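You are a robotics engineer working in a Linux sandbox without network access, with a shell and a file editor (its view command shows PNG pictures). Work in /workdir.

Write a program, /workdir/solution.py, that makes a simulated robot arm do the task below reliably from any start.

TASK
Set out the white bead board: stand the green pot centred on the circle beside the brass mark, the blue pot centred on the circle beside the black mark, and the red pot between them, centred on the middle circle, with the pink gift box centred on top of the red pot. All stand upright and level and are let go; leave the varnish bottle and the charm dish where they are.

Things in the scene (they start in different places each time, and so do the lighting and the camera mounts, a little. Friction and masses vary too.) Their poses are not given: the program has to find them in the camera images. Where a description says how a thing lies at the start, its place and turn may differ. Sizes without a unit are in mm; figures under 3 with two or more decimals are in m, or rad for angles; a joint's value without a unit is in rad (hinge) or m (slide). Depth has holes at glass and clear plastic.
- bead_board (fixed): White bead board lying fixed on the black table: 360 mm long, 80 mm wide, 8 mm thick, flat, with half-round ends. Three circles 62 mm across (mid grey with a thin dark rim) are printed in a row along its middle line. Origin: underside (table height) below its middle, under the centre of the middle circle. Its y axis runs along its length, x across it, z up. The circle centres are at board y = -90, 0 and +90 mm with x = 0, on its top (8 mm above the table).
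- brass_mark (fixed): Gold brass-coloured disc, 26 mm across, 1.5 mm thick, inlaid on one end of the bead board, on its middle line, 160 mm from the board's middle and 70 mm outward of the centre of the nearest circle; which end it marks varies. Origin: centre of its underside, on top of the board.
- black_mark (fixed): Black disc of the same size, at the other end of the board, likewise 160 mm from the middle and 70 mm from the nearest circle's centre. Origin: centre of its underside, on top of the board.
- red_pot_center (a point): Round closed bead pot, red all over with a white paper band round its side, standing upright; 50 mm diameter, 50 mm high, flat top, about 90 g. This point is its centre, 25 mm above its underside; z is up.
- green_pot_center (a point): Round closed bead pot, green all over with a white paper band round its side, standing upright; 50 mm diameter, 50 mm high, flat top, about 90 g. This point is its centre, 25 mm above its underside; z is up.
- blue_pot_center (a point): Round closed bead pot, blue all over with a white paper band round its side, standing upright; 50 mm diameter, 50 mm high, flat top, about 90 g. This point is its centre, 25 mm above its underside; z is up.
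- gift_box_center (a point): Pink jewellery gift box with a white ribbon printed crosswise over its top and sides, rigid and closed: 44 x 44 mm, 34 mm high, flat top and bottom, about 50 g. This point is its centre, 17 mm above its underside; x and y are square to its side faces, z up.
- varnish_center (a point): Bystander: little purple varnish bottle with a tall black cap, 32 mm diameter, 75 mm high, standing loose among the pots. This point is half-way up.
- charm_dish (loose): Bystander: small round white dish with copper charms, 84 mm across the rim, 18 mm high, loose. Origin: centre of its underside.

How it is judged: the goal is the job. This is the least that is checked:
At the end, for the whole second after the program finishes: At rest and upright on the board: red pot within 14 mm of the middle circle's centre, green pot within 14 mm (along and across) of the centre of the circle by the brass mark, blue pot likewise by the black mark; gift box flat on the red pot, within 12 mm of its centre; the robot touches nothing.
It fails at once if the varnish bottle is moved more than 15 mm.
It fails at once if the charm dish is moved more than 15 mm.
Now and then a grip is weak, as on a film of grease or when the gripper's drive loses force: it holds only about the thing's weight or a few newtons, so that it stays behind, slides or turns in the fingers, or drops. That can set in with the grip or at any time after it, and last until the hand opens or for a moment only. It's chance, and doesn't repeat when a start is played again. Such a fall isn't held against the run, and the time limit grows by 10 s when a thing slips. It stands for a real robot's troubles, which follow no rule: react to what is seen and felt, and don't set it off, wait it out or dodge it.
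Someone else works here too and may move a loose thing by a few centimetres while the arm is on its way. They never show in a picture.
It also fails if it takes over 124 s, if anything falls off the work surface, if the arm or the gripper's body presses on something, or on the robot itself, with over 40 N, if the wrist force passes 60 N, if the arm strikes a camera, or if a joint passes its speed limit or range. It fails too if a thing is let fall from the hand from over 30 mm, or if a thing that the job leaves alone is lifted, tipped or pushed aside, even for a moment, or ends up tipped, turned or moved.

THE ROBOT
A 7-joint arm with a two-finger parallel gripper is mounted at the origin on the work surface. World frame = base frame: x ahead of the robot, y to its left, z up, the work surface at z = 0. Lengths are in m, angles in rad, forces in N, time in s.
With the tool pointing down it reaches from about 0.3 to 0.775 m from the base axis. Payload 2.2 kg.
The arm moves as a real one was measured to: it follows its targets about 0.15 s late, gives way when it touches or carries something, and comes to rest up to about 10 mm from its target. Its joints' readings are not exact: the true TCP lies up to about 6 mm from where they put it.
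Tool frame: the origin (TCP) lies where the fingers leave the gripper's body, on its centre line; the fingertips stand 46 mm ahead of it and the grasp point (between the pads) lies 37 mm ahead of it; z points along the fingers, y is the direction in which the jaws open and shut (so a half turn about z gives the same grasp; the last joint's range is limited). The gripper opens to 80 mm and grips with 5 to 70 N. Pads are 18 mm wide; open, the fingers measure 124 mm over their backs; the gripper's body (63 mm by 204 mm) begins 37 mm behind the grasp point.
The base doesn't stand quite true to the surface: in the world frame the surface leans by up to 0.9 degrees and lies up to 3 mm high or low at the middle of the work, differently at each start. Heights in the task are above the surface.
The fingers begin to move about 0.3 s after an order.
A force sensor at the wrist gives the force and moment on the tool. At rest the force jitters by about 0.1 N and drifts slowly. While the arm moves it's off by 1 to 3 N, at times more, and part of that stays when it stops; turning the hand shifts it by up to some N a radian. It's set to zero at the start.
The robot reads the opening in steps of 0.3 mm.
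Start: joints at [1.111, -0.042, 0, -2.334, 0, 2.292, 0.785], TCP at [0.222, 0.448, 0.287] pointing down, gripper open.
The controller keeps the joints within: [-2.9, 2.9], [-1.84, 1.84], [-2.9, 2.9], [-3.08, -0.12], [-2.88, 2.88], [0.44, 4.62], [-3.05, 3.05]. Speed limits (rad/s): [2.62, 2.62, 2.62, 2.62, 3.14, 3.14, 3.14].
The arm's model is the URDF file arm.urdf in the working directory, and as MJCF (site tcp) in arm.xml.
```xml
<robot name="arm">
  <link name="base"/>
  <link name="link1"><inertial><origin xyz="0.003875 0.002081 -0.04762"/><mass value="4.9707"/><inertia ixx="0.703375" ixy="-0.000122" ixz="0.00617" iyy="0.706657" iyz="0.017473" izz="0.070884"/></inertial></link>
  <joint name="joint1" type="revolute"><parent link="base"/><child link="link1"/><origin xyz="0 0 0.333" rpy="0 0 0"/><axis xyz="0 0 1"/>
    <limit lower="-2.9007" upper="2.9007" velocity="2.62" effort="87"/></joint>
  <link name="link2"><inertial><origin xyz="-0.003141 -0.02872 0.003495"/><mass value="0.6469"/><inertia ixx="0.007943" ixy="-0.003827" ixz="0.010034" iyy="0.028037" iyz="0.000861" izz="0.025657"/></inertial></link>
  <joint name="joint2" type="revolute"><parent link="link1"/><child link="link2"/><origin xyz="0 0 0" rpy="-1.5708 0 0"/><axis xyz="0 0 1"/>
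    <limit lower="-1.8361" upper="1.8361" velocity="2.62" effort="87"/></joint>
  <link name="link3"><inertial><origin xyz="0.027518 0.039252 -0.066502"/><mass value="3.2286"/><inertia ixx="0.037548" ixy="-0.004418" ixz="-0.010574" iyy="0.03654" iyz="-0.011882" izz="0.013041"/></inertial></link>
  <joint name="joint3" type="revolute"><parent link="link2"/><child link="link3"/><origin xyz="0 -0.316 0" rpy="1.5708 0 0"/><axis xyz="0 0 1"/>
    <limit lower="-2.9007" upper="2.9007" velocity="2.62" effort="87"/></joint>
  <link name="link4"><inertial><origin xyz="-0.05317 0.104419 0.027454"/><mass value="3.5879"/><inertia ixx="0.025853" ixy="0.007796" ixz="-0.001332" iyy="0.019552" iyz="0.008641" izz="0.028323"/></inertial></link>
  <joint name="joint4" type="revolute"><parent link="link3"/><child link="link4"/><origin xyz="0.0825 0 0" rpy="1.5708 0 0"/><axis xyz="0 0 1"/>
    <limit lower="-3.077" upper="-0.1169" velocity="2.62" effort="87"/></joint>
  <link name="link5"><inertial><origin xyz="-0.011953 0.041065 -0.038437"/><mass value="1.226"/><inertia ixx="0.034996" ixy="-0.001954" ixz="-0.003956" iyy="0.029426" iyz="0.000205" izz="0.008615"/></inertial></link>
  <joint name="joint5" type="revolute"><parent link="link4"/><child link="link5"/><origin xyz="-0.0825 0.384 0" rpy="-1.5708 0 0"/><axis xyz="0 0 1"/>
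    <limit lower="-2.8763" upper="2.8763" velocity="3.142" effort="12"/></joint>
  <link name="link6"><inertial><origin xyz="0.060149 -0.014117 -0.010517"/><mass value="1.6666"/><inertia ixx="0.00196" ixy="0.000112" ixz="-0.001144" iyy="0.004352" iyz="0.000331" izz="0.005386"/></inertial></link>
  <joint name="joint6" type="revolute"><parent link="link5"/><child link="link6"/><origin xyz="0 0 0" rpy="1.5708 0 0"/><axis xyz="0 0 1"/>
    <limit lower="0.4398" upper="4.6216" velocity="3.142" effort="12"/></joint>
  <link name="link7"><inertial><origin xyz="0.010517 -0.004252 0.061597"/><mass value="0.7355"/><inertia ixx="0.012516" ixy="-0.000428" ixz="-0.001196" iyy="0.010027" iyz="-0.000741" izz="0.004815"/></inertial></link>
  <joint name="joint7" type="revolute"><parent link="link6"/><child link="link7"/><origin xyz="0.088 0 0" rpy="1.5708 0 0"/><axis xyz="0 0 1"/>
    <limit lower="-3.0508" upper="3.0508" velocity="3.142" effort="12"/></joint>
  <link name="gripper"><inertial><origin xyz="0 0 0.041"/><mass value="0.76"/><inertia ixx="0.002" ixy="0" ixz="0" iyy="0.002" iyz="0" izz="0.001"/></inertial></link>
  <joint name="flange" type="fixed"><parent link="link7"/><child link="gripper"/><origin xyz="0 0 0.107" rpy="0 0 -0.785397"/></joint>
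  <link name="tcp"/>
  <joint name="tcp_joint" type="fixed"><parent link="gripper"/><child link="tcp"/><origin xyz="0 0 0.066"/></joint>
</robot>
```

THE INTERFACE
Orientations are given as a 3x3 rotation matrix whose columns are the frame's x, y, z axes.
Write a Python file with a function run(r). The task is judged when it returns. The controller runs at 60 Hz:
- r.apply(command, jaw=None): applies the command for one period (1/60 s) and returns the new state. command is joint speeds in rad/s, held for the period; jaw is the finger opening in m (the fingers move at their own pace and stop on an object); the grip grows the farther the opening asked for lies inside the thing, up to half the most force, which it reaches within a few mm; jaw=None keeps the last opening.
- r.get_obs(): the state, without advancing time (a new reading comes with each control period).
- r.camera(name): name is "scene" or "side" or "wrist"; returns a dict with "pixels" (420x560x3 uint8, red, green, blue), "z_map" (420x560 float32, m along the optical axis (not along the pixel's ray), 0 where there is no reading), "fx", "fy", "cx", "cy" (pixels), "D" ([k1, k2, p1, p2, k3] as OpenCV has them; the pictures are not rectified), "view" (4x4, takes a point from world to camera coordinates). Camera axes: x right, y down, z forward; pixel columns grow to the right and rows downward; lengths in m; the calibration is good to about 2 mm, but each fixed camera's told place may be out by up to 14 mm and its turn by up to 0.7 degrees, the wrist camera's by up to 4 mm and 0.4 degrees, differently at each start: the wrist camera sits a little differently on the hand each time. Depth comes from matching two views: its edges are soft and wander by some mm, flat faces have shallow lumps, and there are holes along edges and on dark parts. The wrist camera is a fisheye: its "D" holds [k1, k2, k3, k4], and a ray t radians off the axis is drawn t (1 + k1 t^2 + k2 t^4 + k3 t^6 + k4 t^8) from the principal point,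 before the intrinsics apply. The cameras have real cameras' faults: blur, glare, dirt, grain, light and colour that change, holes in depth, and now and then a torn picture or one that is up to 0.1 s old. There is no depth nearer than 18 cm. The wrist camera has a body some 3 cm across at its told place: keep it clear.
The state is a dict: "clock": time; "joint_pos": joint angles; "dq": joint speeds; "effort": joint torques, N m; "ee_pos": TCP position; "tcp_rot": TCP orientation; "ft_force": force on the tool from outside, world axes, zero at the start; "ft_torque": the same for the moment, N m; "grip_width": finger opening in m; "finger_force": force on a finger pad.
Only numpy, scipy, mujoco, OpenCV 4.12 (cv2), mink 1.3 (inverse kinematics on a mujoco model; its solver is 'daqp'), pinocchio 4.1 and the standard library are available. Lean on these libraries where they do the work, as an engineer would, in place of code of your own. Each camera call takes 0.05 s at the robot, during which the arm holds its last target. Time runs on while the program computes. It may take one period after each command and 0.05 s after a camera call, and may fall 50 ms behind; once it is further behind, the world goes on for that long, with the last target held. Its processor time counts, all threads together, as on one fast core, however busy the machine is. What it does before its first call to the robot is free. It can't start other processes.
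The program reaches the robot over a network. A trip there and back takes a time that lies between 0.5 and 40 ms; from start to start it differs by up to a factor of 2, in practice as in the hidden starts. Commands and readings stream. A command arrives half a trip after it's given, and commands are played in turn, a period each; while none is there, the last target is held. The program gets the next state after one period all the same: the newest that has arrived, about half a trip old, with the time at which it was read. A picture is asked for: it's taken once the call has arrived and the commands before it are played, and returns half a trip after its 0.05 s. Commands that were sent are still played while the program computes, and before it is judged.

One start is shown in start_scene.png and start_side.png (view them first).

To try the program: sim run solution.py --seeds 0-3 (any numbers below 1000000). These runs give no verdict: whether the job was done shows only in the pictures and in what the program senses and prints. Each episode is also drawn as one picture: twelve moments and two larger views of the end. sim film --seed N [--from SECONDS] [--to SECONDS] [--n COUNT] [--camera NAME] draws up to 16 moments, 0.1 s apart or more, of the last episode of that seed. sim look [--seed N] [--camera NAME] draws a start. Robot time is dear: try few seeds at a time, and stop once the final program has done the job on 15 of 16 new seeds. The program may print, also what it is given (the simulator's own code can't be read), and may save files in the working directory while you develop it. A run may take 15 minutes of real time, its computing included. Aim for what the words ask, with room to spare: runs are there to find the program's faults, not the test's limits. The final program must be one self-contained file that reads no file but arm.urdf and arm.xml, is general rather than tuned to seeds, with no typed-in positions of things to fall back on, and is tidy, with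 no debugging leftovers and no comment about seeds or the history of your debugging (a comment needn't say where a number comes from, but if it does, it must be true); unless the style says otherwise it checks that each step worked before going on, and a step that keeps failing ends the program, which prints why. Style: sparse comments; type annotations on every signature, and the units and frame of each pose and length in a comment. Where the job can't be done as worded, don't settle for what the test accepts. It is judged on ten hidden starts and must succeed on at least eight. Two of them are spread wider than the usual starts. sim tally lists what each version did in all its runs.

View /workdir/start_scene.png

View /workdir/start_side.png

```bash
cd /workdir; ls -la; cat arm.xml; sim --help; sim run --help; nproc
```

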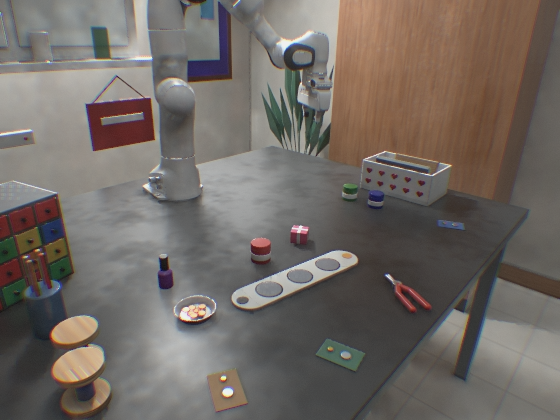

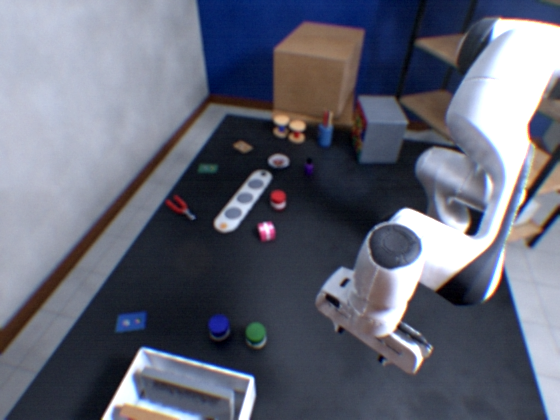

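```text
total 620
drwxr-xr-x  3 agent agent   4096 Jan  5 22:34 .
drwxr-xr-x 23 root  root    4096 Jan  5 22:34 ..
-rw-r--r--  1 agent agent   3567 Jan  1  1970 arm.urdf
-rw-r--r--  1 agent agent   2539 Jan  1  1970 arm.xml
drwxr-xr-x  2 agent agent   4096 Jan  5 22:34 pics
-rw-r--r--  1 agent agent 306729 Jan  1  1970 start_scene.png
-rw-r--r--  1 agent agent 306547 Jan  1  1970 start_side.png
<mujoco model="arm">
  <compiler angle="radian" eulerseq="XYZ"/>
  <worldbody>
    <body name="link1" pos="0 0 0.333" euler="0 0 0">
      <joint name="joint1" axis="0 0 1" range="-2.9007 2.9007" armature="0.178"/>
      <inertial pos="0.003875 0.002081 -0.04762" mass="4.9707" fullinertia="0.703375 0.706657 0.070884 -0.000122 0.00617 0.017473"/>
      <body name="link2" pos="0 0 0" euler="-1.5708 0 0">
        <joint name="joint2" axis="0 0 1" range="-1.8361 1.8361" armature="0.224"/>
        <inertial pos="-0.003141 -0.02872 0.003495" mass="0.6469" fullinertia="0.007943 0.028037 0.025657 -0.003827 0.010034 0.000861"/>
        <body name="link3" pos="0 -0.316 0" euler="1.5708 0 0">
          <joint name="joint3" axis="0 0 1" range="-2.9007 2.9007" armature="0.163"/>
          <inertial pos="0.027518 0.039252 -0.066502" mass="3.2286" fullinertia="0.037548 0.03654 0.013041 -0.004418 -0.010574 -0.011882"/>
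          <body name="link4" pos="0.0825 0 0" euler="1.5708 0 0">
            <joint name="joint4" axis="0 0 1" range="-3.077 -0.1169" armature="0.0147"/>
            <inertial pos="-0.05317 0.104419 0.027454" mass="3.5879" fullinertia="0.025853 0.019552 0.028323 0.007796 -0.001332 0.008641"/>
            <body name="link5" pos="-0.0825 0.384 0" euler="-1.5708 0 0">
              <joint name="joint5" axis="0 0 1" range="-2.8763 2.8763" armature="0.0793"/>
              <inertial pos="-0.011953 0.041065 -0.038437" mass="1.226" fullinertia="0.034996 0.029426 0.008615 -0.001954 -0.003956 0.000205"/>
              <body name="link6" pos="0 0 0" euler="1.5708 0 0">
                <joint name="joint6" axis="0 0 1" range="0.4398 4.6216" armature="0.0414"/>
                <inertial pos="0.060149 -0.014117 -0.010517" mass="1.6666" fullinertia="0.00196 0.004352 0.005386 0.000112 -0.001144 0.000331"/>
                <body name="link7" pos="0.088 0 0" euler="1.5708 0 0">
                  <joint name="joint7" axis="0 0 1" range="-3.0508 3.0508" armature="0.0268"/>
                  <inertial pos="0.010517 -0.004252 0.061597" mass="0.7355" fullinertia="0.012516 0.010027 0.004815 -0.000428 -0.001196 -0.000741"/>
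                  <body name="gripper" pos="0 0 0.107" euler="0 0 -0.785397">
                    <inertial pos="0 0 0.041" mass="0.76" diaginertia="0.002 0.002 0.001"/>
                    <site name="tcp" pos="0 0 0.066"/>
                  </body>
                </body>
              </body>
            </body>
          </body>
        </body>
      </body>
    </body>
  </worldbody>
</mujoco>usage: sim [-h] {run,look,film,tally} ...

positional arguments:
  {run,look,film,tally}

options:
  -h, --help            show this help message and exit
usage: sim run [-h] [--seeds SEEDS] [--film] program

positional arguments:
  program

options:
  -h, --help     show this help message and exit
  --seeds SEEDS
  --film
4
```

```bash
cd /workdir; sim look --help; sim film --help; for s in 1 2 3 4 5 6; do sim look --seed $s; done; sim look --seed 1 --camera wrist; ls pics; which python python3; python3 -c "import cv2,mink,mujoco;print(mujoco.__version__)"; python3 -c "import matplotlib"
```

```text
usage: sim look [-h] [--seed SEED] [--camera CAMERA]

options:
  -h, --help       show this help message and exit
  --seed SEED
  --camera CAMERA
usage: sim film [-h] [--seed SEED] [--from START] [--to STOP] [--n N]
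                [--camera CAMERA]

options:
  -h, --help       show this help message and exit
  --seed SEED
  --from START
  --to STOP
  --n N
  --camera CAMERA
picture: /workdir/pics/look_1.png
picture: /workdir/pics/look_2.png
picture: /workdir/pics/look_3.png
picture: /workdir/pics/look_4.png
picture: /workdir/pics/look_5.png
picture: /workdir/pics/look_6.png
picture: /workdir/pics/look_7.png
look_1.png
look_2.png
look_3.png
look_4.png
look_5.png
look_6.png
look_7.png
/bin/python
/bin/python3
3.10.0
Traceback (most recent call last):
  File "<string>", line 1, in <module>
    import matplotlib
ModuleNotFoundError: No module named 'matplotlib'
```

```bash
cd /workdir; python3 -c "
import cv2,numpy as np
ims=[cv2.imread(f'pics/look_{i}.png') for i in range(1,8)]
print([i.shape for i in ims])
cv2.imwrite('m.png',np.vstack([np.hstack(ims[0:3]),np.hstack(ims[3:6])]))"
```

View /workdir/m.png

View /workdir/pics/look_7.png

```text
[(420, 560, 3), (420, 560, 3), (420, 560, 3), (420, 560, 3), (420, 560, 3), (420, 560, 3), (420, 560, 3)]
```

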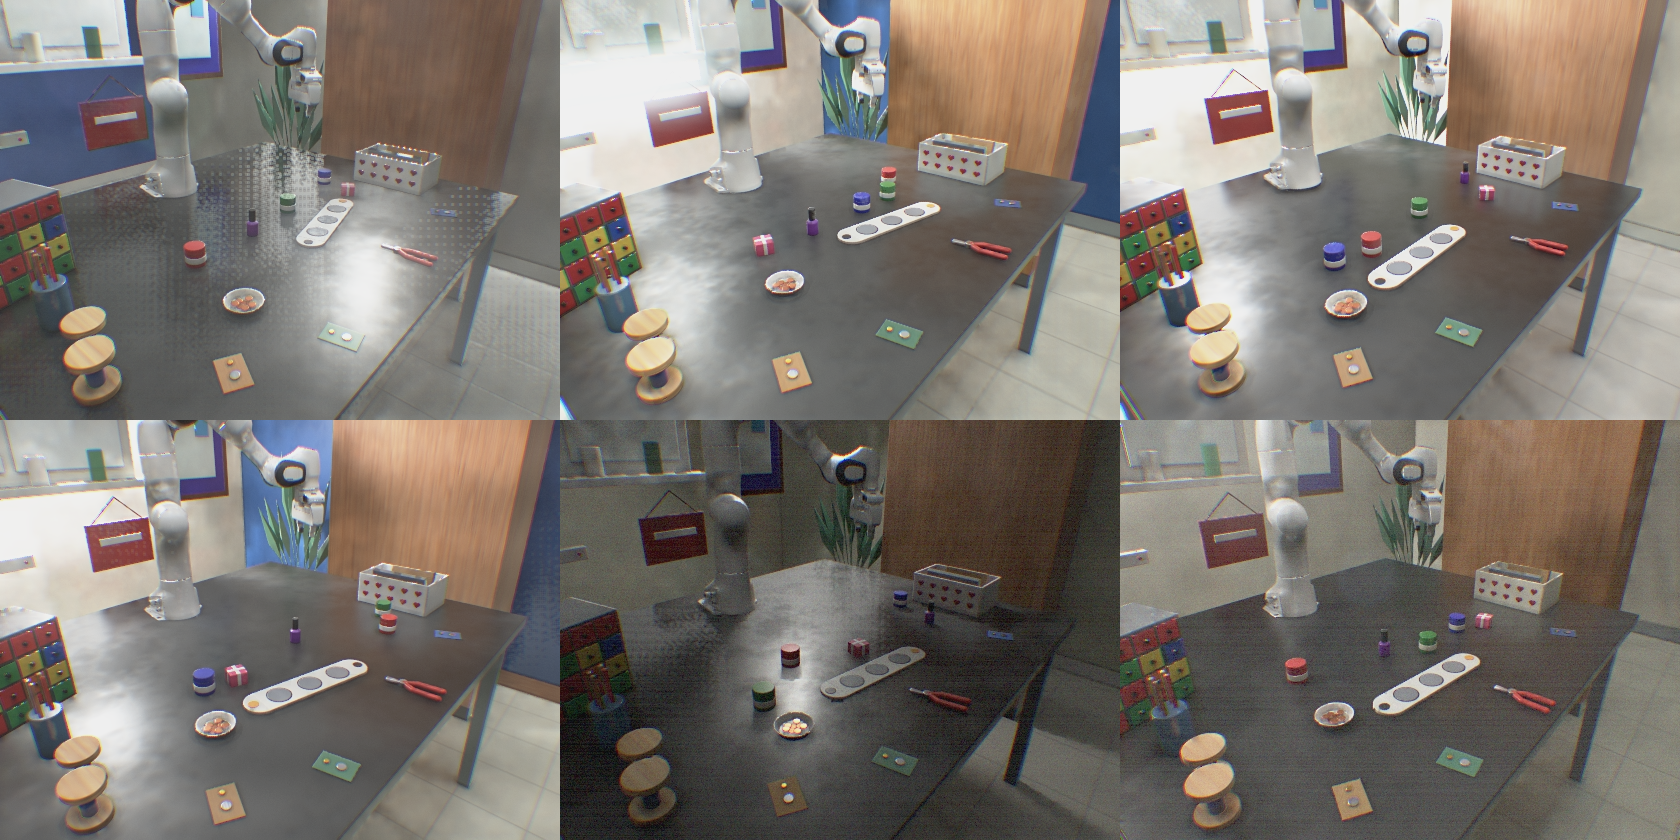

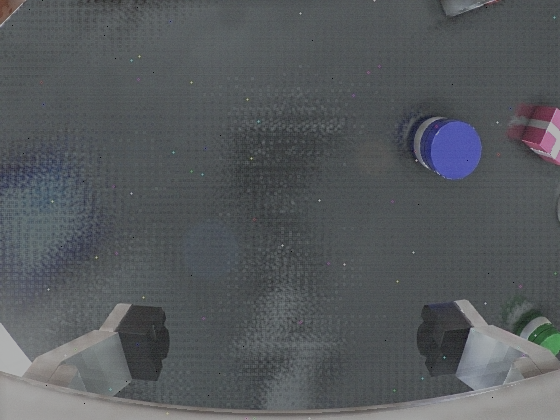

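```bash
cd /workdir; mkdir -p data; cat > probe.py <<'E'
import numpy as np, mujoco, pickle, time
from scipy.spatial.transform import Rotation as Rot
m=mujoco.MjModel.from_xml_path('arm.xml'); d=mujoco.MjData(m)
def fk(q):
    d.qpos[:]=q; mujoco.mj_kinematics(m,d); mujoco.mj_comPos(m,d); return d.site_xpos[0].copy(), d.site_xmat[0].reshape(3,3).copy()
def ik(p,R,q):
    q=q.copy(); J=np.zeros((6,7))
    for i in range(100):
        a,B=fk(q); e=np.r_[p-a,Rot.from_matrix(R@B.T).as_rotvec()]
        if np.abs(e).max()<1e-6: break
        mujoco.mj_jacSite(m,d,J[:3],J[3:],0); J[:,2]=0
        s=J.T@np.linalg.solve(J@J.T+1e-4*np.eye(6),e); q+=s*min(1,.2/np.abs(s).max())
    return q
def down(y): return np.array([[np.cos(y),np.sin(y),0],[np.sin(y),-np.cos(y),0],[0,0,-1]])
def run(r):
    np.set_printoptions(precision=4,suppress=True,linewidth=150)
    o=r.get_obs(); print(o); q=np.array(o['joint_pos']); rec=[]; log=[]
    def snap(names):
        for n in names:
            c=r.camera(n); rec.append((n,c,r.get_obs()))
    snap(['scene','side','wrist'])
    for n,c,o in rec: print(n,{k:v for k,v in c.items() if k not in('pixels','z_map')},np.linalg.inv(c['view']))
    T=np.eye(4);T[:3,:3]=o['tcp_rot'];T[:3,3]=o['ee_pos']; print(np.linalg.inv(T)@np.linalg.inv(c['view']))
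    for p,y in [((.42,.25,.33),0),((.45,0,.33),0),((.42,-.2,.33),0),((.52,0.05,.22),0),((.52,0.05,.22),1.2)]:
        g=ik(np.array(p),down(y),q); N=100; q0=q.copy()
        for i in range(1,N+1):
            s=i/N; s=s**3*(10-15*s+6*s*s); qn=q0+(g-q0)*s; o=r.apply((qn-q)*60); q=qn; log.append((q,o))
        for i in range(48):
            o=r.apply(np.zeros(7)); log.append((q,o))
            if i%12==11: print(o['clock'],o['ee_pos']-np.array(p),o['joint_pos']-q,o['ft_force'])
        snap(['wrist','wrist'])
    snap(['scene','side'])
    pickle.dump((rec,log),open(f'data/p_{int(time.time()*1000)}.pkl','wb'))
E
time sim run probe.py --seeds 1; ls data
```

```text
seed 1: ran (14.72 s, 0.07 s of it while the program computed)
  peaks (forces smoothed over 0.04 s; joint_speed as a share of its limit): {'wrist_N': 1.11, 'joint_speed': 0.42}
  printed:
    {'clock': 0.0, 'joint_pos': array([ 1.1109, -0.0426,  0.0001, -2.3364,  0.    ,  2.2922,  0.7854]), 'dq': array([-0.0026, -0.0004,  0.0031,  0.0027,  0.0017,  0.0018,  0.0014]), 'effort': array([ -0.3213, -26.6277,  -0.333 ,  21.2411,   0.4899,   2.4253,   0.0586]), 'ee_pos': array([0.2215, 0.4474, 0.2869]), 'tcp_rot': array([[ 0.4438,  0.8961, -0.0007],
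           [ 0.8961, -0.4438, -0.0015],
           [-0.0016,  0.    , -1.    ]]), 'ft_force': array([0., 0., 0.]), 'ft_torque': array([ 0.0058, -0.0134,  0.004 ]), 'finger_force': 0.0, 'grip_width': 0.08057099999999999}
    scene {'fx': 405.2241666666667, 'fy': 405.0491666666667, 'cx': 279.6808333333333, 'cy': 214.36499999999998, 'D': array([-0.0074, -0.0532, -0.0006,  0.    ,  0.0362]), 'view': array([[ 0.7663,  0.6425, -0.0003, -0.3656],
           [ 0.2545, -0.3041, -0.918 , -0.0874],
           [-0.5899,  0.7034, -0.3965,  1.4537],
           [ 0.    ,  0.    ,  0.    ,  1.    ]])} [[ 0.7663  0.2545 -0.5899  1.16  ]
     [ 0.6425 -0.3041  0.7034 -0.8143]
     [-0.0003 -0.918  -0.3965  0.4961]
     [ 0.      0.      0.      1.    ]]
    side {'fx': 343.7175, 'fy': 343.1925, 'cx': 281.565, 'cy': 212.78125, 'D': array([-0.0536,  0.0599,  0.0004,  0.0013, -0.0205]), 'view': array([[-0.9762, -0.2169,  0.0007,  0.476 ],
           [-0.1565,  0.702 , -0.6947,  0.1257],
           [ 0.1502, -0.6783, -0.7193,  1.1041],
           [ 0.    ,  0.    ,  0.    ,  1.    ]])} [[-0.9762 -0.1565  0.1502  0.3185]
     [-0.2169  0.702  -0.6783  0.7639]
     [ 0.0007 -0.6947 -0.7193  0.8811]
     [ 0.      0.      0.      1.    ]]
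    wrist {'fx': 366.8875, 'fy': 366.625, 'cx': 279.5, 'cy': 209.5, 'D': array([-0.012,  0.   ,  0.   ,  0.   ]), 'view': array([[ 0.8965, -0.443 , -0.001 ,  0.0066],
           [-0.4211, -0.8531,  0.3081,  0.4355],
           [-0.1374, -0.2758, -0.9513,  0.4901],
           [ 0.    ,  0.    ,  0.    ,  1.    ]])} [[ 0.8965 -0.4211 -0.1374  0.2449]
     [-0.443  -0.8531 -0.2758  0.5096]
     [-0.001   0.3081 -0.9513  0.332 ]
     [ 0.      0.      0.      1.    ]]
    [[ 0.0009 -0.9519 -0.3065  0.0661]
     [ 1.      0.0012 -0.0007 -0.0067]
     [ 0.001  -0.3065  0.9519 -0.0453]
     [ 0.      0.      0.      1.    ]]
    2.0583 [ 0.0029  0.001  -0.0047] [ 0.0182  0.0112 -0.0197 -0.0029 -0.      0.0233 -0.019 ] [-1.0624  0.2475 -0.046 ]
    2.2583 [ 0.0026  0.0015 -0.0047] [ 0.0181  0.0112 -0.0183 -0.0029 -0.      0.0233 -0.0142] [-0.7458  0.2241 -0.1858]
    2.4583 [ 0.0027  0.0014 -0.0047] [ 0.0177  0.0112 -0.0183 -0.0029 -0.      0.0233 -0.0139] [-0.9623  0.2144 -0.2869]
    2.6583 [ 0.0027  0.0014 -0.0047] [ 0.0177  0.0112 -0.0183 -0.0029 -0.      0.0233 -0.0138] [-0.956   0.1649 -0.2737]
    4.6667 [ 0.0052  0.0009 -0.0033] [ 0.0194  0.0212 -0.018   0.0131 -0.      0.0053  0.0175] [-0.7302 -0.0265 -0.1684]
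    4.8667 [ 0.0052  0.0014 -0.0033] [ 0.0194  0.0212 -0.0166  0.0131 -0.      0.0053  0.0175] [-0.7003  0.1972  0.0756]
    5.0667 [ 0.0052  0.0014 -0.0033] [ 0.0192  0.0212 -0.0166  0.0131 -0.      0.0053  0.0175] [-0.8409  0.0382  0.1377]
    5.2667 [ 0.0052  0.0014 -0.0033] [ 0.0192  0.0212 -0.0166  0.0131 -0.      0.0053  0.0175] [-0.8792  0.2423  0.1299]
    7.2667 [-0.0029  0.0025 -0.    ] [ 0.0178 -0.013  -0.0159 -0.0147 -0.      0.0065  0.018 ] [-0.9843 -0.2153 -0.0475]
    7.4667 [-0.0027  0.0029 -0.    ] [ 0.0178 -0.013  -0.015  -0.0147 -0.      0.0065  0.018 ] [-1.0135 -0.1267  0.2584]
    7.6667 [-0.0027  0.0029 -0.    ] [ 0.0178 -0.013  -0.015  -0.0147 -0.      0.0065  0.018 ] [-1.0938 -0.104   0.138 ]
    7.8667 [-0.0027  0.0029 -0.    ] [ 0.0178 -0.013  -0.015  -0.0147 -0.      0.0065  0.018 ] [-1.072  -0.0637  0.2334]
    9.8667 [-0.005  -0.0009  0.0012] [-0.0195 -0.0108  0.0185 -0.0066  0.     -0.0204 -0.0139] [-0.7302 -0.1553  0.1051]
    10.0667 [-0.0048 -0.0015  0.0013] [-0.0195 -0.0108  0.0172 -0.0063  0.     -0.0204 -0.014 ] [-1.0644  0.0804 -0.2571]
    10.2667 [-0.0048 -0.0015  0.0013] [-0.0195 -0.0107  0.0172 -0.0063  0.     -0.0204 -0.0139] [-0.9631 -0.0107 -0.2289]
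    10.4667 [-0.0048 -0.0015  0.0013] [-0.0195 -0.0108  0.0172 -0.0063  0.     -0.0204 -0.0139] [-1.0087 -0.0337 -0.2027]
    12.475 [-0.0047 -0.0004  0.0015] [-0.0173 -0.0108  0.0171 -0.0061  0.     -0.0195  0.0218] [-0.0616  0.1572  0.3192]
    12.675 [-0.0047 -0.0004  0.0015] [-0.0173 -0.0108  0.0171 -0.0061  0.     -0.0195  0.0171] [0.0723 0.4361 0.5852]
    12.875 [-0.0047 -0.0004  0.0015] [-0.0173 -0.0108  0.0171 -0.0061  0.     -0.0195  0.0164] [-0.0169  0.4479  0.4131]
    13.075 [-0.0047 -0.0004  0.0015] [-0.0173 -0.0108  0.0171 -0.0061  0.     -0.0195  0.0163] [-0.081   0.4729  0.4809]
seed 1 drawn, picture: /workdir/pics/film_1_1.png
1 run
p_1799188700065.pkl

real	0m12.417s
user	0m0.029s
sys	0m0.000s
```

```bash
cd /workdir; cat > show.py <<'E'
import pickle,sys,cv2,numpy as np
rec,log=pickle.load(open(sys.argv[1],'rb'))
rows=[]
for i in map(int,sys.argv[2:]):
    n,c,o=rec[i]
    K=np.array([[c['fx'],0,c['cx']],[0,c['fy'],c['cy']],[0,0,1]])
    uv=np.stack(np.meshgrid(np.arange(560.),np.arange(420.)),-1).reshape(-1,1,2)
    xy=(cv2.fisheye.undistortPoints(uv,K,c['D']) if n=='wrist' else cv2.undistortPoints(uv,K,c['D'])).reshape(420,560,2)
    P=np.dstack([xy,np.ones((420,560))])*c['z_map'][...,None]; T=np.linalg.inv(c['view']); W=P@T[:3,:3].T+T[:3,3]
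    h=cv2.applyColorMap(np.clip((W[...,2]+.02)/.09*255,0,255).astype(np.uint8),cv2.COLORMAP_TURBO); h[c['z_map']==0]=0
    rows.append(np.vstack([c['pixels'][...,::-1],h]))
n=(len(rows)+1)//2
cv2.imwrite('m.png',np.vstack([np.hstack(rows[:n]),np.hstack(rows[n:])]))
E
python3 show.py data/p_*.pkl 0 1 3 5 7 9
```

View /workdir/m.png

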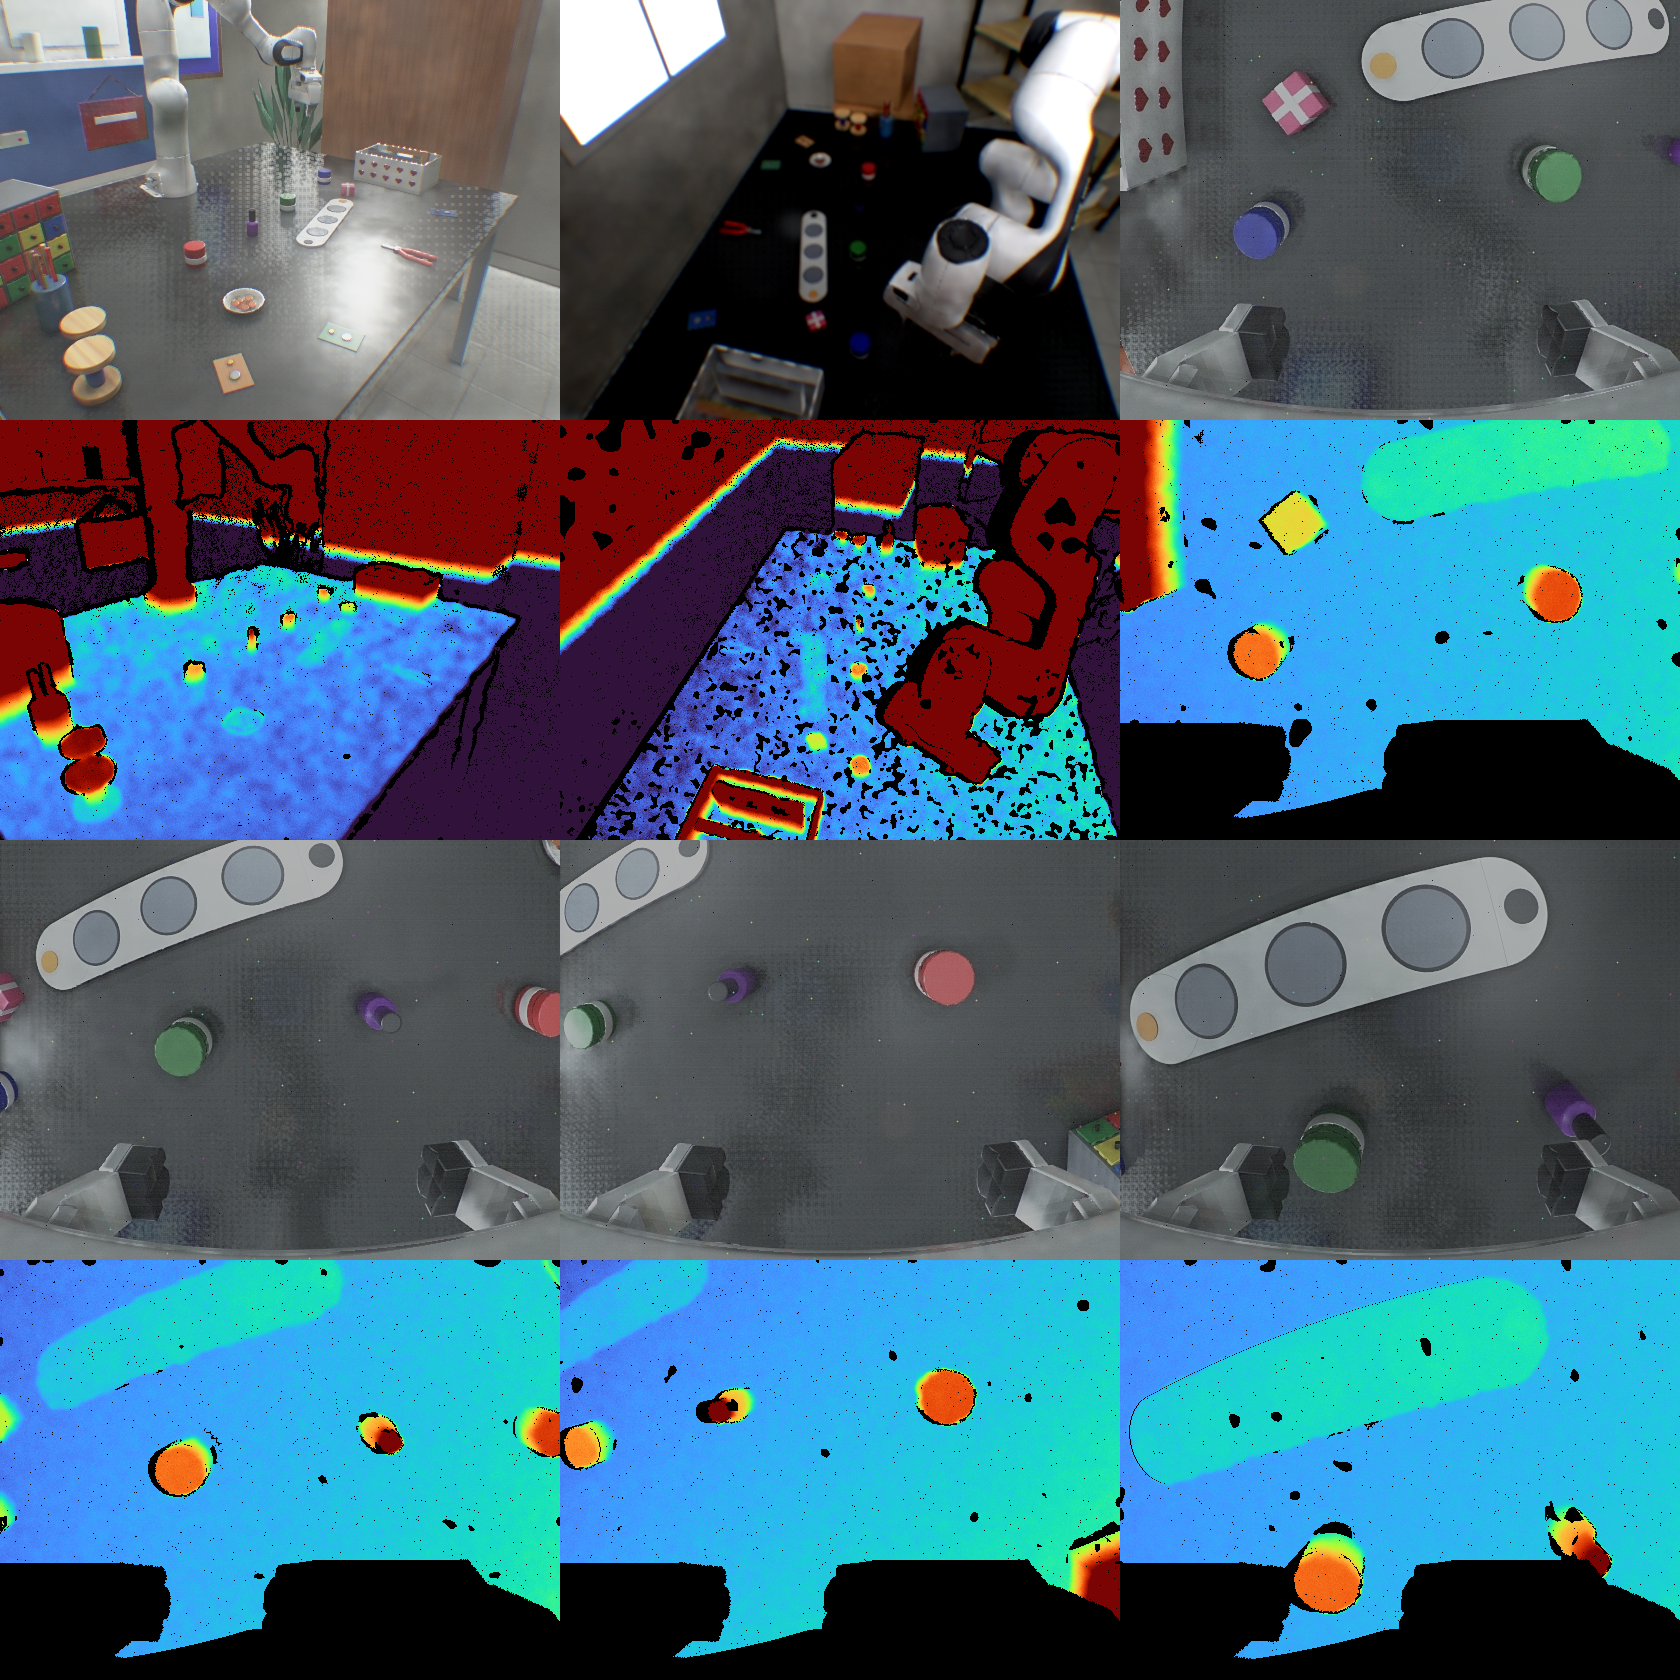

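```bash
cd /workdir; mkdir -p parts; cat > parts/a_head.py <<'E'
"""Sets out the bead board, guided by the wrist camera.

Units are m, rad, s and N. Positions and turns are in the world (base) frame unless a
comment says otherwise; a "height" is measured from the table's surface.
"""
from __future__ import annotations

from collections import deque
from dataclasses import dataclass
from typing import Any, Callable

import cv2
import mink
import mujoco
import numpy as np
from scipy import ndimage
from scipy.spatial.transform import Rotation

Array = np.ndarray

DT = 1 / 60  # s
GRASP_AHEAD = 0.037  # m, TCP to grasp point along tool z
OPEN = 0.08  # m, jaw opening


class StepFailed(Exception):
    """A step did not work; it may be tried again."""

E
cat > parts/b_arm.py <<'E'

def hand_pose(xy: Array, z: float, yaw: float, pitch: float = 0.0) -> Array:
    # A hand pose: grasp point (m, world), heading of tool x and lean about tool y (rad).
    return np.array([xy[0], xy[1], z, yaw, pitch])


def hand_rotation(pose: Array) -> Array:
    # Tool axes in the world frame.
    return Rotation.from_euler("ZXY", [pose[3], np.pi, pose[4]]).as_matrix()


class Arm:
    """Follows paths of hand poses and trims out the error that joint friction leaves."""

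    LAG_STEPS = 10
    TRIM_GAIN = 3.5  # 1/s
    TRIM_LIMIT = 0.04  # rad
    JOINT_SPEED = np.array([1.0, 1.0, 1.0, 1.2, 1.5, 1.5, 1.7])  # rad/s

    def __init__(self, robot: Any) -> None:
        model = mujoco.MjModel.from_xml_path("arm.xml")
        self.config = mink.Configuration(model)
        self.reach = mink.FrameTask("tcp", "site", position_cost=1.0, orientation_cost=0.3)
        self.elbow_up = mink.PostureTask(model, cost=np.array([0, 0, 0.02, 0, 0, 0, 0]))
        self.elbow_up.set_target(np.zeros(7))
        self.limits = [mink.ConfigurationLimit(model, min_distance_from_limits=0.08)]
        self.robot = robot
        self.state = robot.get_obs()
        self.planned = np.array(self.state["joint_pos"])  # rad
        self.sent = self.planned.copy()  # rad
        self.trim = np.zeros(7)  # rad
        self.recent = deque([self.planned] * self.LAG_STEPS, maxlen=self.LAG_STEPS)
        axes, point = self.state["tcp_rot"], self.point()
        self.pose = hand_pose(point, point[2], np.arctan2(axes[1, 0], axes[0, 0]))

    def point(self) -> Array:
        # Measured grasp point, m, world.
        return self.state["ee_pos"] + GRASP_AHEAD * self.state["tcp_rot"][:, 2]

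    def solve(self, pose: Array, joints: Array) -> Array:
        axes = hand_rotation(pose)
        tcp = pose[:3] - GRASP_AHEAD * axes[:, 2]  # m, world
        self.reach.set_target(mink.SE3.from_rotation_and_translation(mink.SO3.from_matrix(axes), tcp))
        self.config.update(joints)
        for _ in range(40):
            step = mink.solve_ik(self.config, [self.reach, self.elbow_up], 1.0, "daqp",
                                 damping=1e-4, limits=self.limits)
            self.config.integrate_inplace(step, 0.3 / max(0.3, np.abs(step).max()))
            if np.abs(self.reach.compute_error(self.config)).max() < 5e-4:
                return self.config.q
        raise StepFailed(f"the hand pose {np.round(pose, 3)} is out of reach")

    def step(self, trimming: bool = True, jaw: float | None = None) -> None:
        if trimming:
            error = self.recent[0] - self.state["joint_pos"]
            self.trim = np.clip(self.trim + self.TRIM_GAIN * DT * error, -self.TRIM_LIMIT, self.TRIM_LIMIT)
        self.recent.append(self.planned)
        speed = np.clip((self.planned + self.trim - self.sent) / DT,
                        -1.3 * self.JOINT_SPEED, 1.3 * self.JOINT_SPEED)
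        self.sent = self.sent + speed * DT
        self.state = self.robot.apply(speed, jaw)

    def move(self, poses: list[Array], speed: float, stop: Callable[[], bool] | None = None) -> bool:
        """Moves through the poses at speed (m/s); returns False if stop() cut the move short."""
        path = [self.pose]
        for pose in poses:
            span = np.abs(pose - path[-1])
            count = int(max(span[:3].max() / 0.015, span[3:].max() / 0.1)) + 1
            path.extend(np.linspace(path[-1], pose, count + 1)[1:])
        joints = [self.planned]
        for pose in path[1:]:
            joints.append(self.solve(pose, joints[-1]))
        knots = np.hstack([path, joints])
        spans = np.abs(np.diff(knots, axis=0))
        durations = np.maximum(np.linalg.norm(spans[:, :3], axis=1) / speed,
                               (spans[:, 5:] / self.JOINT_SPEED).max(axis=1))
        times = np.r_[0, np.cumsum(durations + 1e-6)]
        ramp = 0.10 + 0.5 * speed  # s, half the smoothing window
        ticks = np.arange(-ramp, times[-1] + ramp + 2 * DT, DT)
        track = np.column_stack([np.interp(ticks, times, column) for column in knots.T])
        window = np.hanning(2 * int(ramp / DT) + 1)
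        for row in ndimage.convolve1d(track, window / window.sum(), axis=0, mode="nearest"):
            self.pose, self.planned = row[:5], row[5:]
            self.step()
            if stop is not None and stop():
                return False
        return True

    def settle(self, tolerance: float, patience: float = 1.0) -> None:
        """Waits up to patience (s) for the hand to be still within tolerance (m) of its pose."""
        trail: deque[Array] = deque(maxlen=8)
        for _ in range(int(patience / DT)):
            near = np.linalg.norm(self.point() - self.pose[:3]) < tolerance
            self.step(trimming=not near)
            trail.append(self.point())
            if near and len(trail) == trail.maxlen and np.linalg.norm(trail[0] - trail[-1]) < 0.0005:
                return

    def hold(self, duration: float, jaw: float | None = None) -> None:
        for _ in range(round(duration / DT)):
            self.step(trimming=False, jaw=jaw)

E
cat > parts/probe_tail.py <<'E'
import pickle,time
def run(r):
    np.set_printoptions(precision=4,suppress=True,linewidth=150)
    a=Arm(r); rec=[]
    def snap():
        c=r.camera('wrist'); rec.append(('wrist',c,r.get_obs())); 
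        print(round(a.state['clock'],2),a.pose,(a.point()-a.pose[:3])*1e3,np.degrees(Rotation.from_matrix(a.state['tcp_rot']@hand_rotation(a.pose).T).as_rotvec()),a.state['ft_force'],round(a.state['grip_width'],4),round(a.state['finger_force'],1)); return c
    def cloud(c):
        K=np.array([[c['fx'],0,c['cx']],[0,c['fy'],c['cy']],[0,0,1]])
        uv=np.stack(np.meshgrid(np.arange(560.),np.arange(420.)),-1).reshape(-1,1,2)
        xy=cv2.fisheye.undistortPoints(uv,K,c['D']).reshape(420,560,2)
        P=np.dstack([xy,np.ones((420,560))])*c['z_map'][...,None]; T=np.linalg.inv(c['view']); return P@T[:3,:3].T+T[:3,3]
    def pts(c,h0,h1,z):
        W=cloud(c); H=cv2.cvtColor(cv2.blur(c['pixels'],(3,3)),cv2.COLOR_RGB2HSV)
        return W[(H[...,0]>h0)&(H[...,0]<h1)&(H[...,1]>70)&(abs(W[...,2]-z)<.008)&(W[...,0]>.25)&(abs(W[...,1]-.08)<.44)]
    cs=[]
    for y in (.40,.17,-.06,-.27):
        a.move([hand_pose((.46,y),.34,np.pi/2)],.4); a.settle(.008); cs.append(snap())
    for h0,h1,z in ((45,80,.05),(155,173,.034)):
        p=np.median(np.vstack([pts(c,h0,h1,z) for c in cs]),0)
        a.move([hand_pose(p,p[2]+.13,np.pi/2)],.4); a.settle(.004); c=snap(); q=pts(c,h0,h1,z); q=q[np.linalg.norm(q-p,axis=1)<.05]; p=q.mean(0)
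        yaw=np.pi/2
        if z<.04: yaw=(np.radians(cv2.minAreaRect(np.float32(q[:,:2]*1e3))[2])-np.pi/4)%(np.pi/2)+np.pi/4
        a.move([hand_pose(p,p[2]+.028,yaw)],.2); a.settle(.002); snap()
        a.move([hand_pose(p,p[2]-.015,yaw)],.1); a.settle(.0015); snap()
        for i in range(10): a.hold(.1,0.02); print(round(a.state['grip_width'],4),round(a.state['finger_force'],1),end=' | ')
        snap()
        a.move([hand_pose(p,p[2]+.01,yaw)],.1); a.settle(.0015); snap()
        L=[]
        a.move([hand_pose(p,p[2]-.019,yaw)],.03,lambda: L.append((a.pose[2]*1e3,a.point()[2]*1e3,a.state['ft_force'][2]))); print(np.array(L)[::5].T.round(1)); a.hold(.2); snap()
        for i in range(8): a.hold(.1,0.08); print(round(a.state['grip_width'],4),end=' | ')
        a.move([hand_pose(p,p[2]+.13,yaw)],.25); a.settle(.004); snap()
    pickle.dump((rec,[]),open(f'data/q_{int(time.time()*1000)}.pkl','wb'))
E
cat parts/a_head.py parts/b_arm.py parts/probe_tail.py > probe.py; sim run probe.py --seeds 5-6; ls data
```

```text
seed 5: ran (36.18 s, 0.15 s of it while the program computed)
  peaks (forces smoothed over 0.04 s; joint_speed as a share of its limit): {'wrist_N': 35.21, 'joint_speed': 0.48}
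  printed:
    2.02 [0.46   0.4    0.34   1.5708 0.    ] [3.2947 3.0477 1.1555] [-0.0448  0.3855  1.028 ] [ 0.0572 -0.4764 -0.0859] 0.0806 0.0
    3.8 [0.46   0.17   0.34   1.5708 0.    ] [-5.4089 -0.3195  2.0128] [ 0.0972 -0.7727  1.1755] [-0.1218 -0.677  -0.0718] 0.0806 0.0
    5.68 [ 0.46   -0.06    0.34    1.5708  0.    ] [-6.9841  2.0529 -0.1011] [-0.5512 -0.3916  1.2224] [ 0.1139 -0.7824 -0.2257] 0.0806 0.0
    7.77 [ 0.46   -0.27    0.34    1.5708  0.    ] [ 2.0659 -1.6811  2.4437] [0.2581 0.4011 0.7907] [-0.0112 -0.2706 -0.1141] 0.0806 0.0
    10.06 [ 0.5385 -0.3312  0.1763  1.5708  0.    ] [-3.8763  2.1281  0.8951] [0.397  0.9255 0.0835] [ 0.1932 -0.4463 -0.0356] 0.0806 0.0
    12.09 [ 0.542  -0.3272  0.0735  1.5708  0.    ] [-2.84    1.5426  0.5377] [ 0.4148  0.2758 -0.1578] [ 0.1984 -0.1271 -0.0354] 0.0806 0.0
    13.94 [ 0.542  -0.3272  0.0305  1.5708  0.    ] [ 2.4699 -1.5018 -2.2155] [-0.3059 -0.4497 -0.0513] [ 0.0324 -0.4772 -0.0405] 0.0806 0.0
    0.0806 0.0 | 0.0806 0.0 | 0.0806 0.0 | 0.0771 0.0 | 0.068 0.0 | 0.0582 0.0 | 0.0492 35.0 | 0.0492 35.0 | 0.0492 35.0 | 0.0492 35.0 | 15.03 [ 0.542  -0.3272  0.0305  1.5708  0.    ] [-1.946   1.165   1.2917] [-0.0087  0.0405 -0.0527] [-0.3269 -0.2298  0.3311] 0.0492 35.0
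    16.7 [ 0.542  -0.3272  0.0555  1.5708  0.    ] [-4.0999  2.4863  2.2204] [ 0.3383  0.6025 -0.0552] [ 0.0046 -0.3799 -0.6764] 0.0492 35.0
    [[55.5 55.4 53.9 51.4 48.9 46.4 43.9 41.4 38.9 36.4 33.9 31.4 28.9 26.9 26.5]
     [57.5 56.9 56.3 55.7 54.5 52.3 49.3 46.  42.8 39.9 37.4 35.2 35.1 35.  34.9]
     [-0.1 -0.5 -0.3 -0.5 -0.1 -0.8  0.3 -0.1 -1.2 -0.2 -0.8 -1.   3.7  5.3  7.9]]
    18.22 [ 0.542  -0.3272  0.0265  1.5708  0.    ] [ 0.4876 -0.2991  8.3325] [-0.05   -0.0282 -0.0519] [-2.2692  1.1423 11.4775] 0.0492 35.0
    0.0492 | 0.0492 | 0.0492 | 0.0525 | 0.0615 | 0.0715 | 0.0788 | 0.0798 | 21.1 [ 0.542  -0.3272  0.1755  1.5708  0.    ] [ 2.23   -1.5553 -1.5057] [-0.0804  0.0013  0.0031] [-0.0208 -0.3847  0.3928] 0.0801 0.0
    23.74 [0.541  0.0234 0.1632 1.5708 0.    ] [ 1.4905  0.0772 -1.1411] [-0.2083 -0.395  -0.4629] [-0.3843 -0.6468 -0.0764] 0.0801 0.0
    25.77 [0.5436 0.022  0.0616 1.3443 0.    ] [-3.3332 -0.004   1.0035] [-0.0326  0.1721 -0.4182] [ 0.0739 -0.337   0.4071] 0.0801 0.0
    27.62 [0.5436 0.022  0.0186 1.3443 0.    ] [ 3.1871  0.1269 -4.5561] [ 0.1028 -0.1767  0.0371] [ 0.0587 -0.3966 -0.0915] 0.0801 0.0
    0.0801 0.0 | 0.0801 0.0 | 0.0801 0.0 | 0.0766 0.0 | 0.0675 0.0 | 0.0577 0.0 | 0.0477 0.0 | 0.0439 35.0 | 0.0439 35.0 | 0.0439 35.0 | 28.71 [0.5436 0.022  0.0186 1.3443 0.    ] [ 0.4417 -0.021  -1.8082] [ 0.1002 -0.1599  0.0339] [-0.0918 -0.2818  0.0151] 0.0439 35.0
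    30.39 [0.5436 0.022  0.0436 1.3443 0.    ] [-2.0298 -0.0691 -0.0787] [0.0681 0.3856 0.0509] [-0.0672  0.2737 -0.25  ] 0.0439 35.0
    [[43.6 43.5 42.  39.5 37.  34.5 32.  29.5 27.  24.5 22.  19.5 17.  15.  14.6]
     [42.4 41.9 41.8 41.8 41.5 40.4 38.4 35.8 32.9 29.7 26.6 23.7 21.  18.6 16.7]
     [-0.4 -0.3 -0.3 -0.4  0.1 -0.4 -0.4 -0.1  0.1 -0.1 -0.  -1.1 -1.  -0.7  0. ]]
    31.91 [0.5436 0.022  0.0146 1.3443 0.    ] [1.1065 0.1316 2.1883] [ 0.0742 -0.3212  0.0083] [-0.7134 -0.4281  3.1168] 0.0439 35.0
    0.0439 | 0.0439 | 0.0439 | 0.0472 | 0.0562 | 0.066 | 0.0761 | 0.0796 | 34.77 [0.5436 0.022  0.1636 1.3443 0.    ] [ 3.0939 -0.1636 -2.4422] [-0.072   0.2399 -0.1472] [-0.3088 -0.2625  0.0497] 0.0801 0.0
seed 6: stopped at 23.38 s: the program stopped with an error, or used up its computing time (23.38 s, 0.15 s of it while the program computed)
  peaks (forces smoothed over 0.04 s; joint_speed as a share of its limit): {'wrist_N': 6.97, 'joint_speed': 0.47}
  printed:
    /workdir/probe.py:151: RuntimeWarning: Mean of empty slice.
      a.move([hand_pose(p,p[2]+.13,np.pi/2)],.4); a.settle(.004); c=snap(); q=pts(c,h0,h1,z); q=q[np.linalg.norm(q-p,axis=1)<.05]; p=q.mean(0)
    numpy/_core/_methods.py:136: RuntimeWarning: invalid value encountered in divide
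      ret = um.true_divide(
    Traceback (most recent call last):
      File "/workdir/probe.py", line 154, in run
        a.move([hand_pose(p,p[2]+.028,yaw)],.2); a.settle(.002); snap()
        ~~~~~~^^^^^^^^^^^^^^^^^^^^^^^^^^^^^^^^^
      File "/workdir/probe.py", line 96, in move
        count = int(max(span[:3].max() / 0.015, span[3:].max() / 0.1)) + 1
                ~~~^^^^^^^^^^^^^^^^^^^^^^^^^^^^^^^^^^^^^^^^^^^^^^^^^^^
    ValueError: cannot convert float NaN to integer
    1.99 [0.46   0.4    0.34   1.5708 0.    ] [3.0466 3.3543 0.935 ] [-0.0725  0.3899  1.0553] [-0.5334  0.174  -0.3515] 0.0806 0.0
    3.57 [0.46   0.17   0.34   1.5708 0.    ] [-6.1864  1.2552  1.7735] [ 0.0923 -0.7253  1.0772] [-0.5021 -0.2634 -0.0457] 0.0806 0.0
    5.14 [ 0.46   -0.06    0.34    1.5708  0.    ] [-6.2299  3.8075  0.5967] [-0.5344 -0.4829  1.4734] [-0.6537  0.079  -0.2392] 0.0806 0.0
    7.17 [ 0.46   -0.27    0.34    1.5708  0.    ] [ 2.3771 -0.9369  2.3923] [0.1141 0.5033 1.1012] [-0.8076 -0.2695  0.2214] 0.0806 0.0
    9.88 [0.5424 0.0376 0.1835 1.5708 0.    ] [-3.3421  0.5683  1.8582] [-0.2228  0.2424 -0.3516] [-0.547   0.1231 -0.0023] 0.0806 0.0
    11.91 [0.5479 0.0432 0.0838 1.5708 0.    ] [-3.5482  0.1369  1.159 ] [0.0073 0.1805 0.5119] [-0.5579  0.0198  0.0889] 0.0806 0.0
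    13.75 [0.5479 0.0432 0.0408 1.5708 0.    ] [-0.0847 -0.0879  0.7174] [-0.0028 -0.4602 -0.055 ] [-0.0504  0.0545  0.2758] 0.0806 0.0
    0.0806 0.0 | 0.0806 0.0 | 0.0806 0.0 | 0.0766 0.0 | 0.0673 0.0 | 0.0572 0.0 | 0.0492 35.0 | 0.0492 35.0 | 0.0492 35.0 | 0.0492 35.0 | 14.82 [0.5479 0.0432 0.0408 1.5708 0.    ] [-1.963  -0.2385  1.4942] [-0.008  -0.3885 -0.0554] [-0.4044 -0.1281 -0.0854] 0.0492 35.0
    16.5 [0.5479 0.0432 0.0658 1.5708 0.    ] [-4.7269 -0.4275  1.0451] [-0.0952  0.8025 -0.058 ] [-0.5175  0.266  -0.9531] 0.0492 35.0
    [[65.8 65.7 64.2 61.8 59.3 56.8 54.3 51.8 49.3 46.8 44.3 41.8 39.3 37.2 36.8]
     [66.3 65.8 65.4 65.1 64.3 62.5 59.8 56.8 53.7 50.8 48.1 45.7 43.4 42.3 42.2]
     [-1.1 -0.8 -1.2 -0.5 -0.2 -0.7  0.  -0.6 -0.7 -1.1 -1.1 -1.  -1.   1.1  5. ]]
    18.02 [0.5479 0.0432 0.0368 1.5708 0.    ] [0.8262 0.0161 5.3457] [-0.0243 -0.1705 -0.053 ] [-2.4688 -0.1445  6.61  ] 0.0492 35.0
    0.0492 | 0.0492 | 0.0492 | 0.0532 | 0.0625 | 0.0723 | 0.0788 | 0.0798 | 20.85 [0.5479 0.0432 0.1858 1.5708 0.    ] [ 2.5822  0.6406 -1.7888] [-0.0098  0.2354 -0.0248] [-0.6916  0.0957  0.177 ] 0.0801 0.0
    23.3 [0.5774 0.3039 0.1681 1.5708 0.    ] [-1.7006 -0.4047  1.1017] [-0.1198  0.5791 -0.1274] [-0.8106 -0.1388  0.2051] 0.0801 0.0
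seed 5 drawn, picture: /workdir/pics/film_3_5.png
seed 6 drawn, picture: /workdir/pics/film_3_6.png
2 run
p_1799188700065.pkl
q_1799214259121.pkl
```

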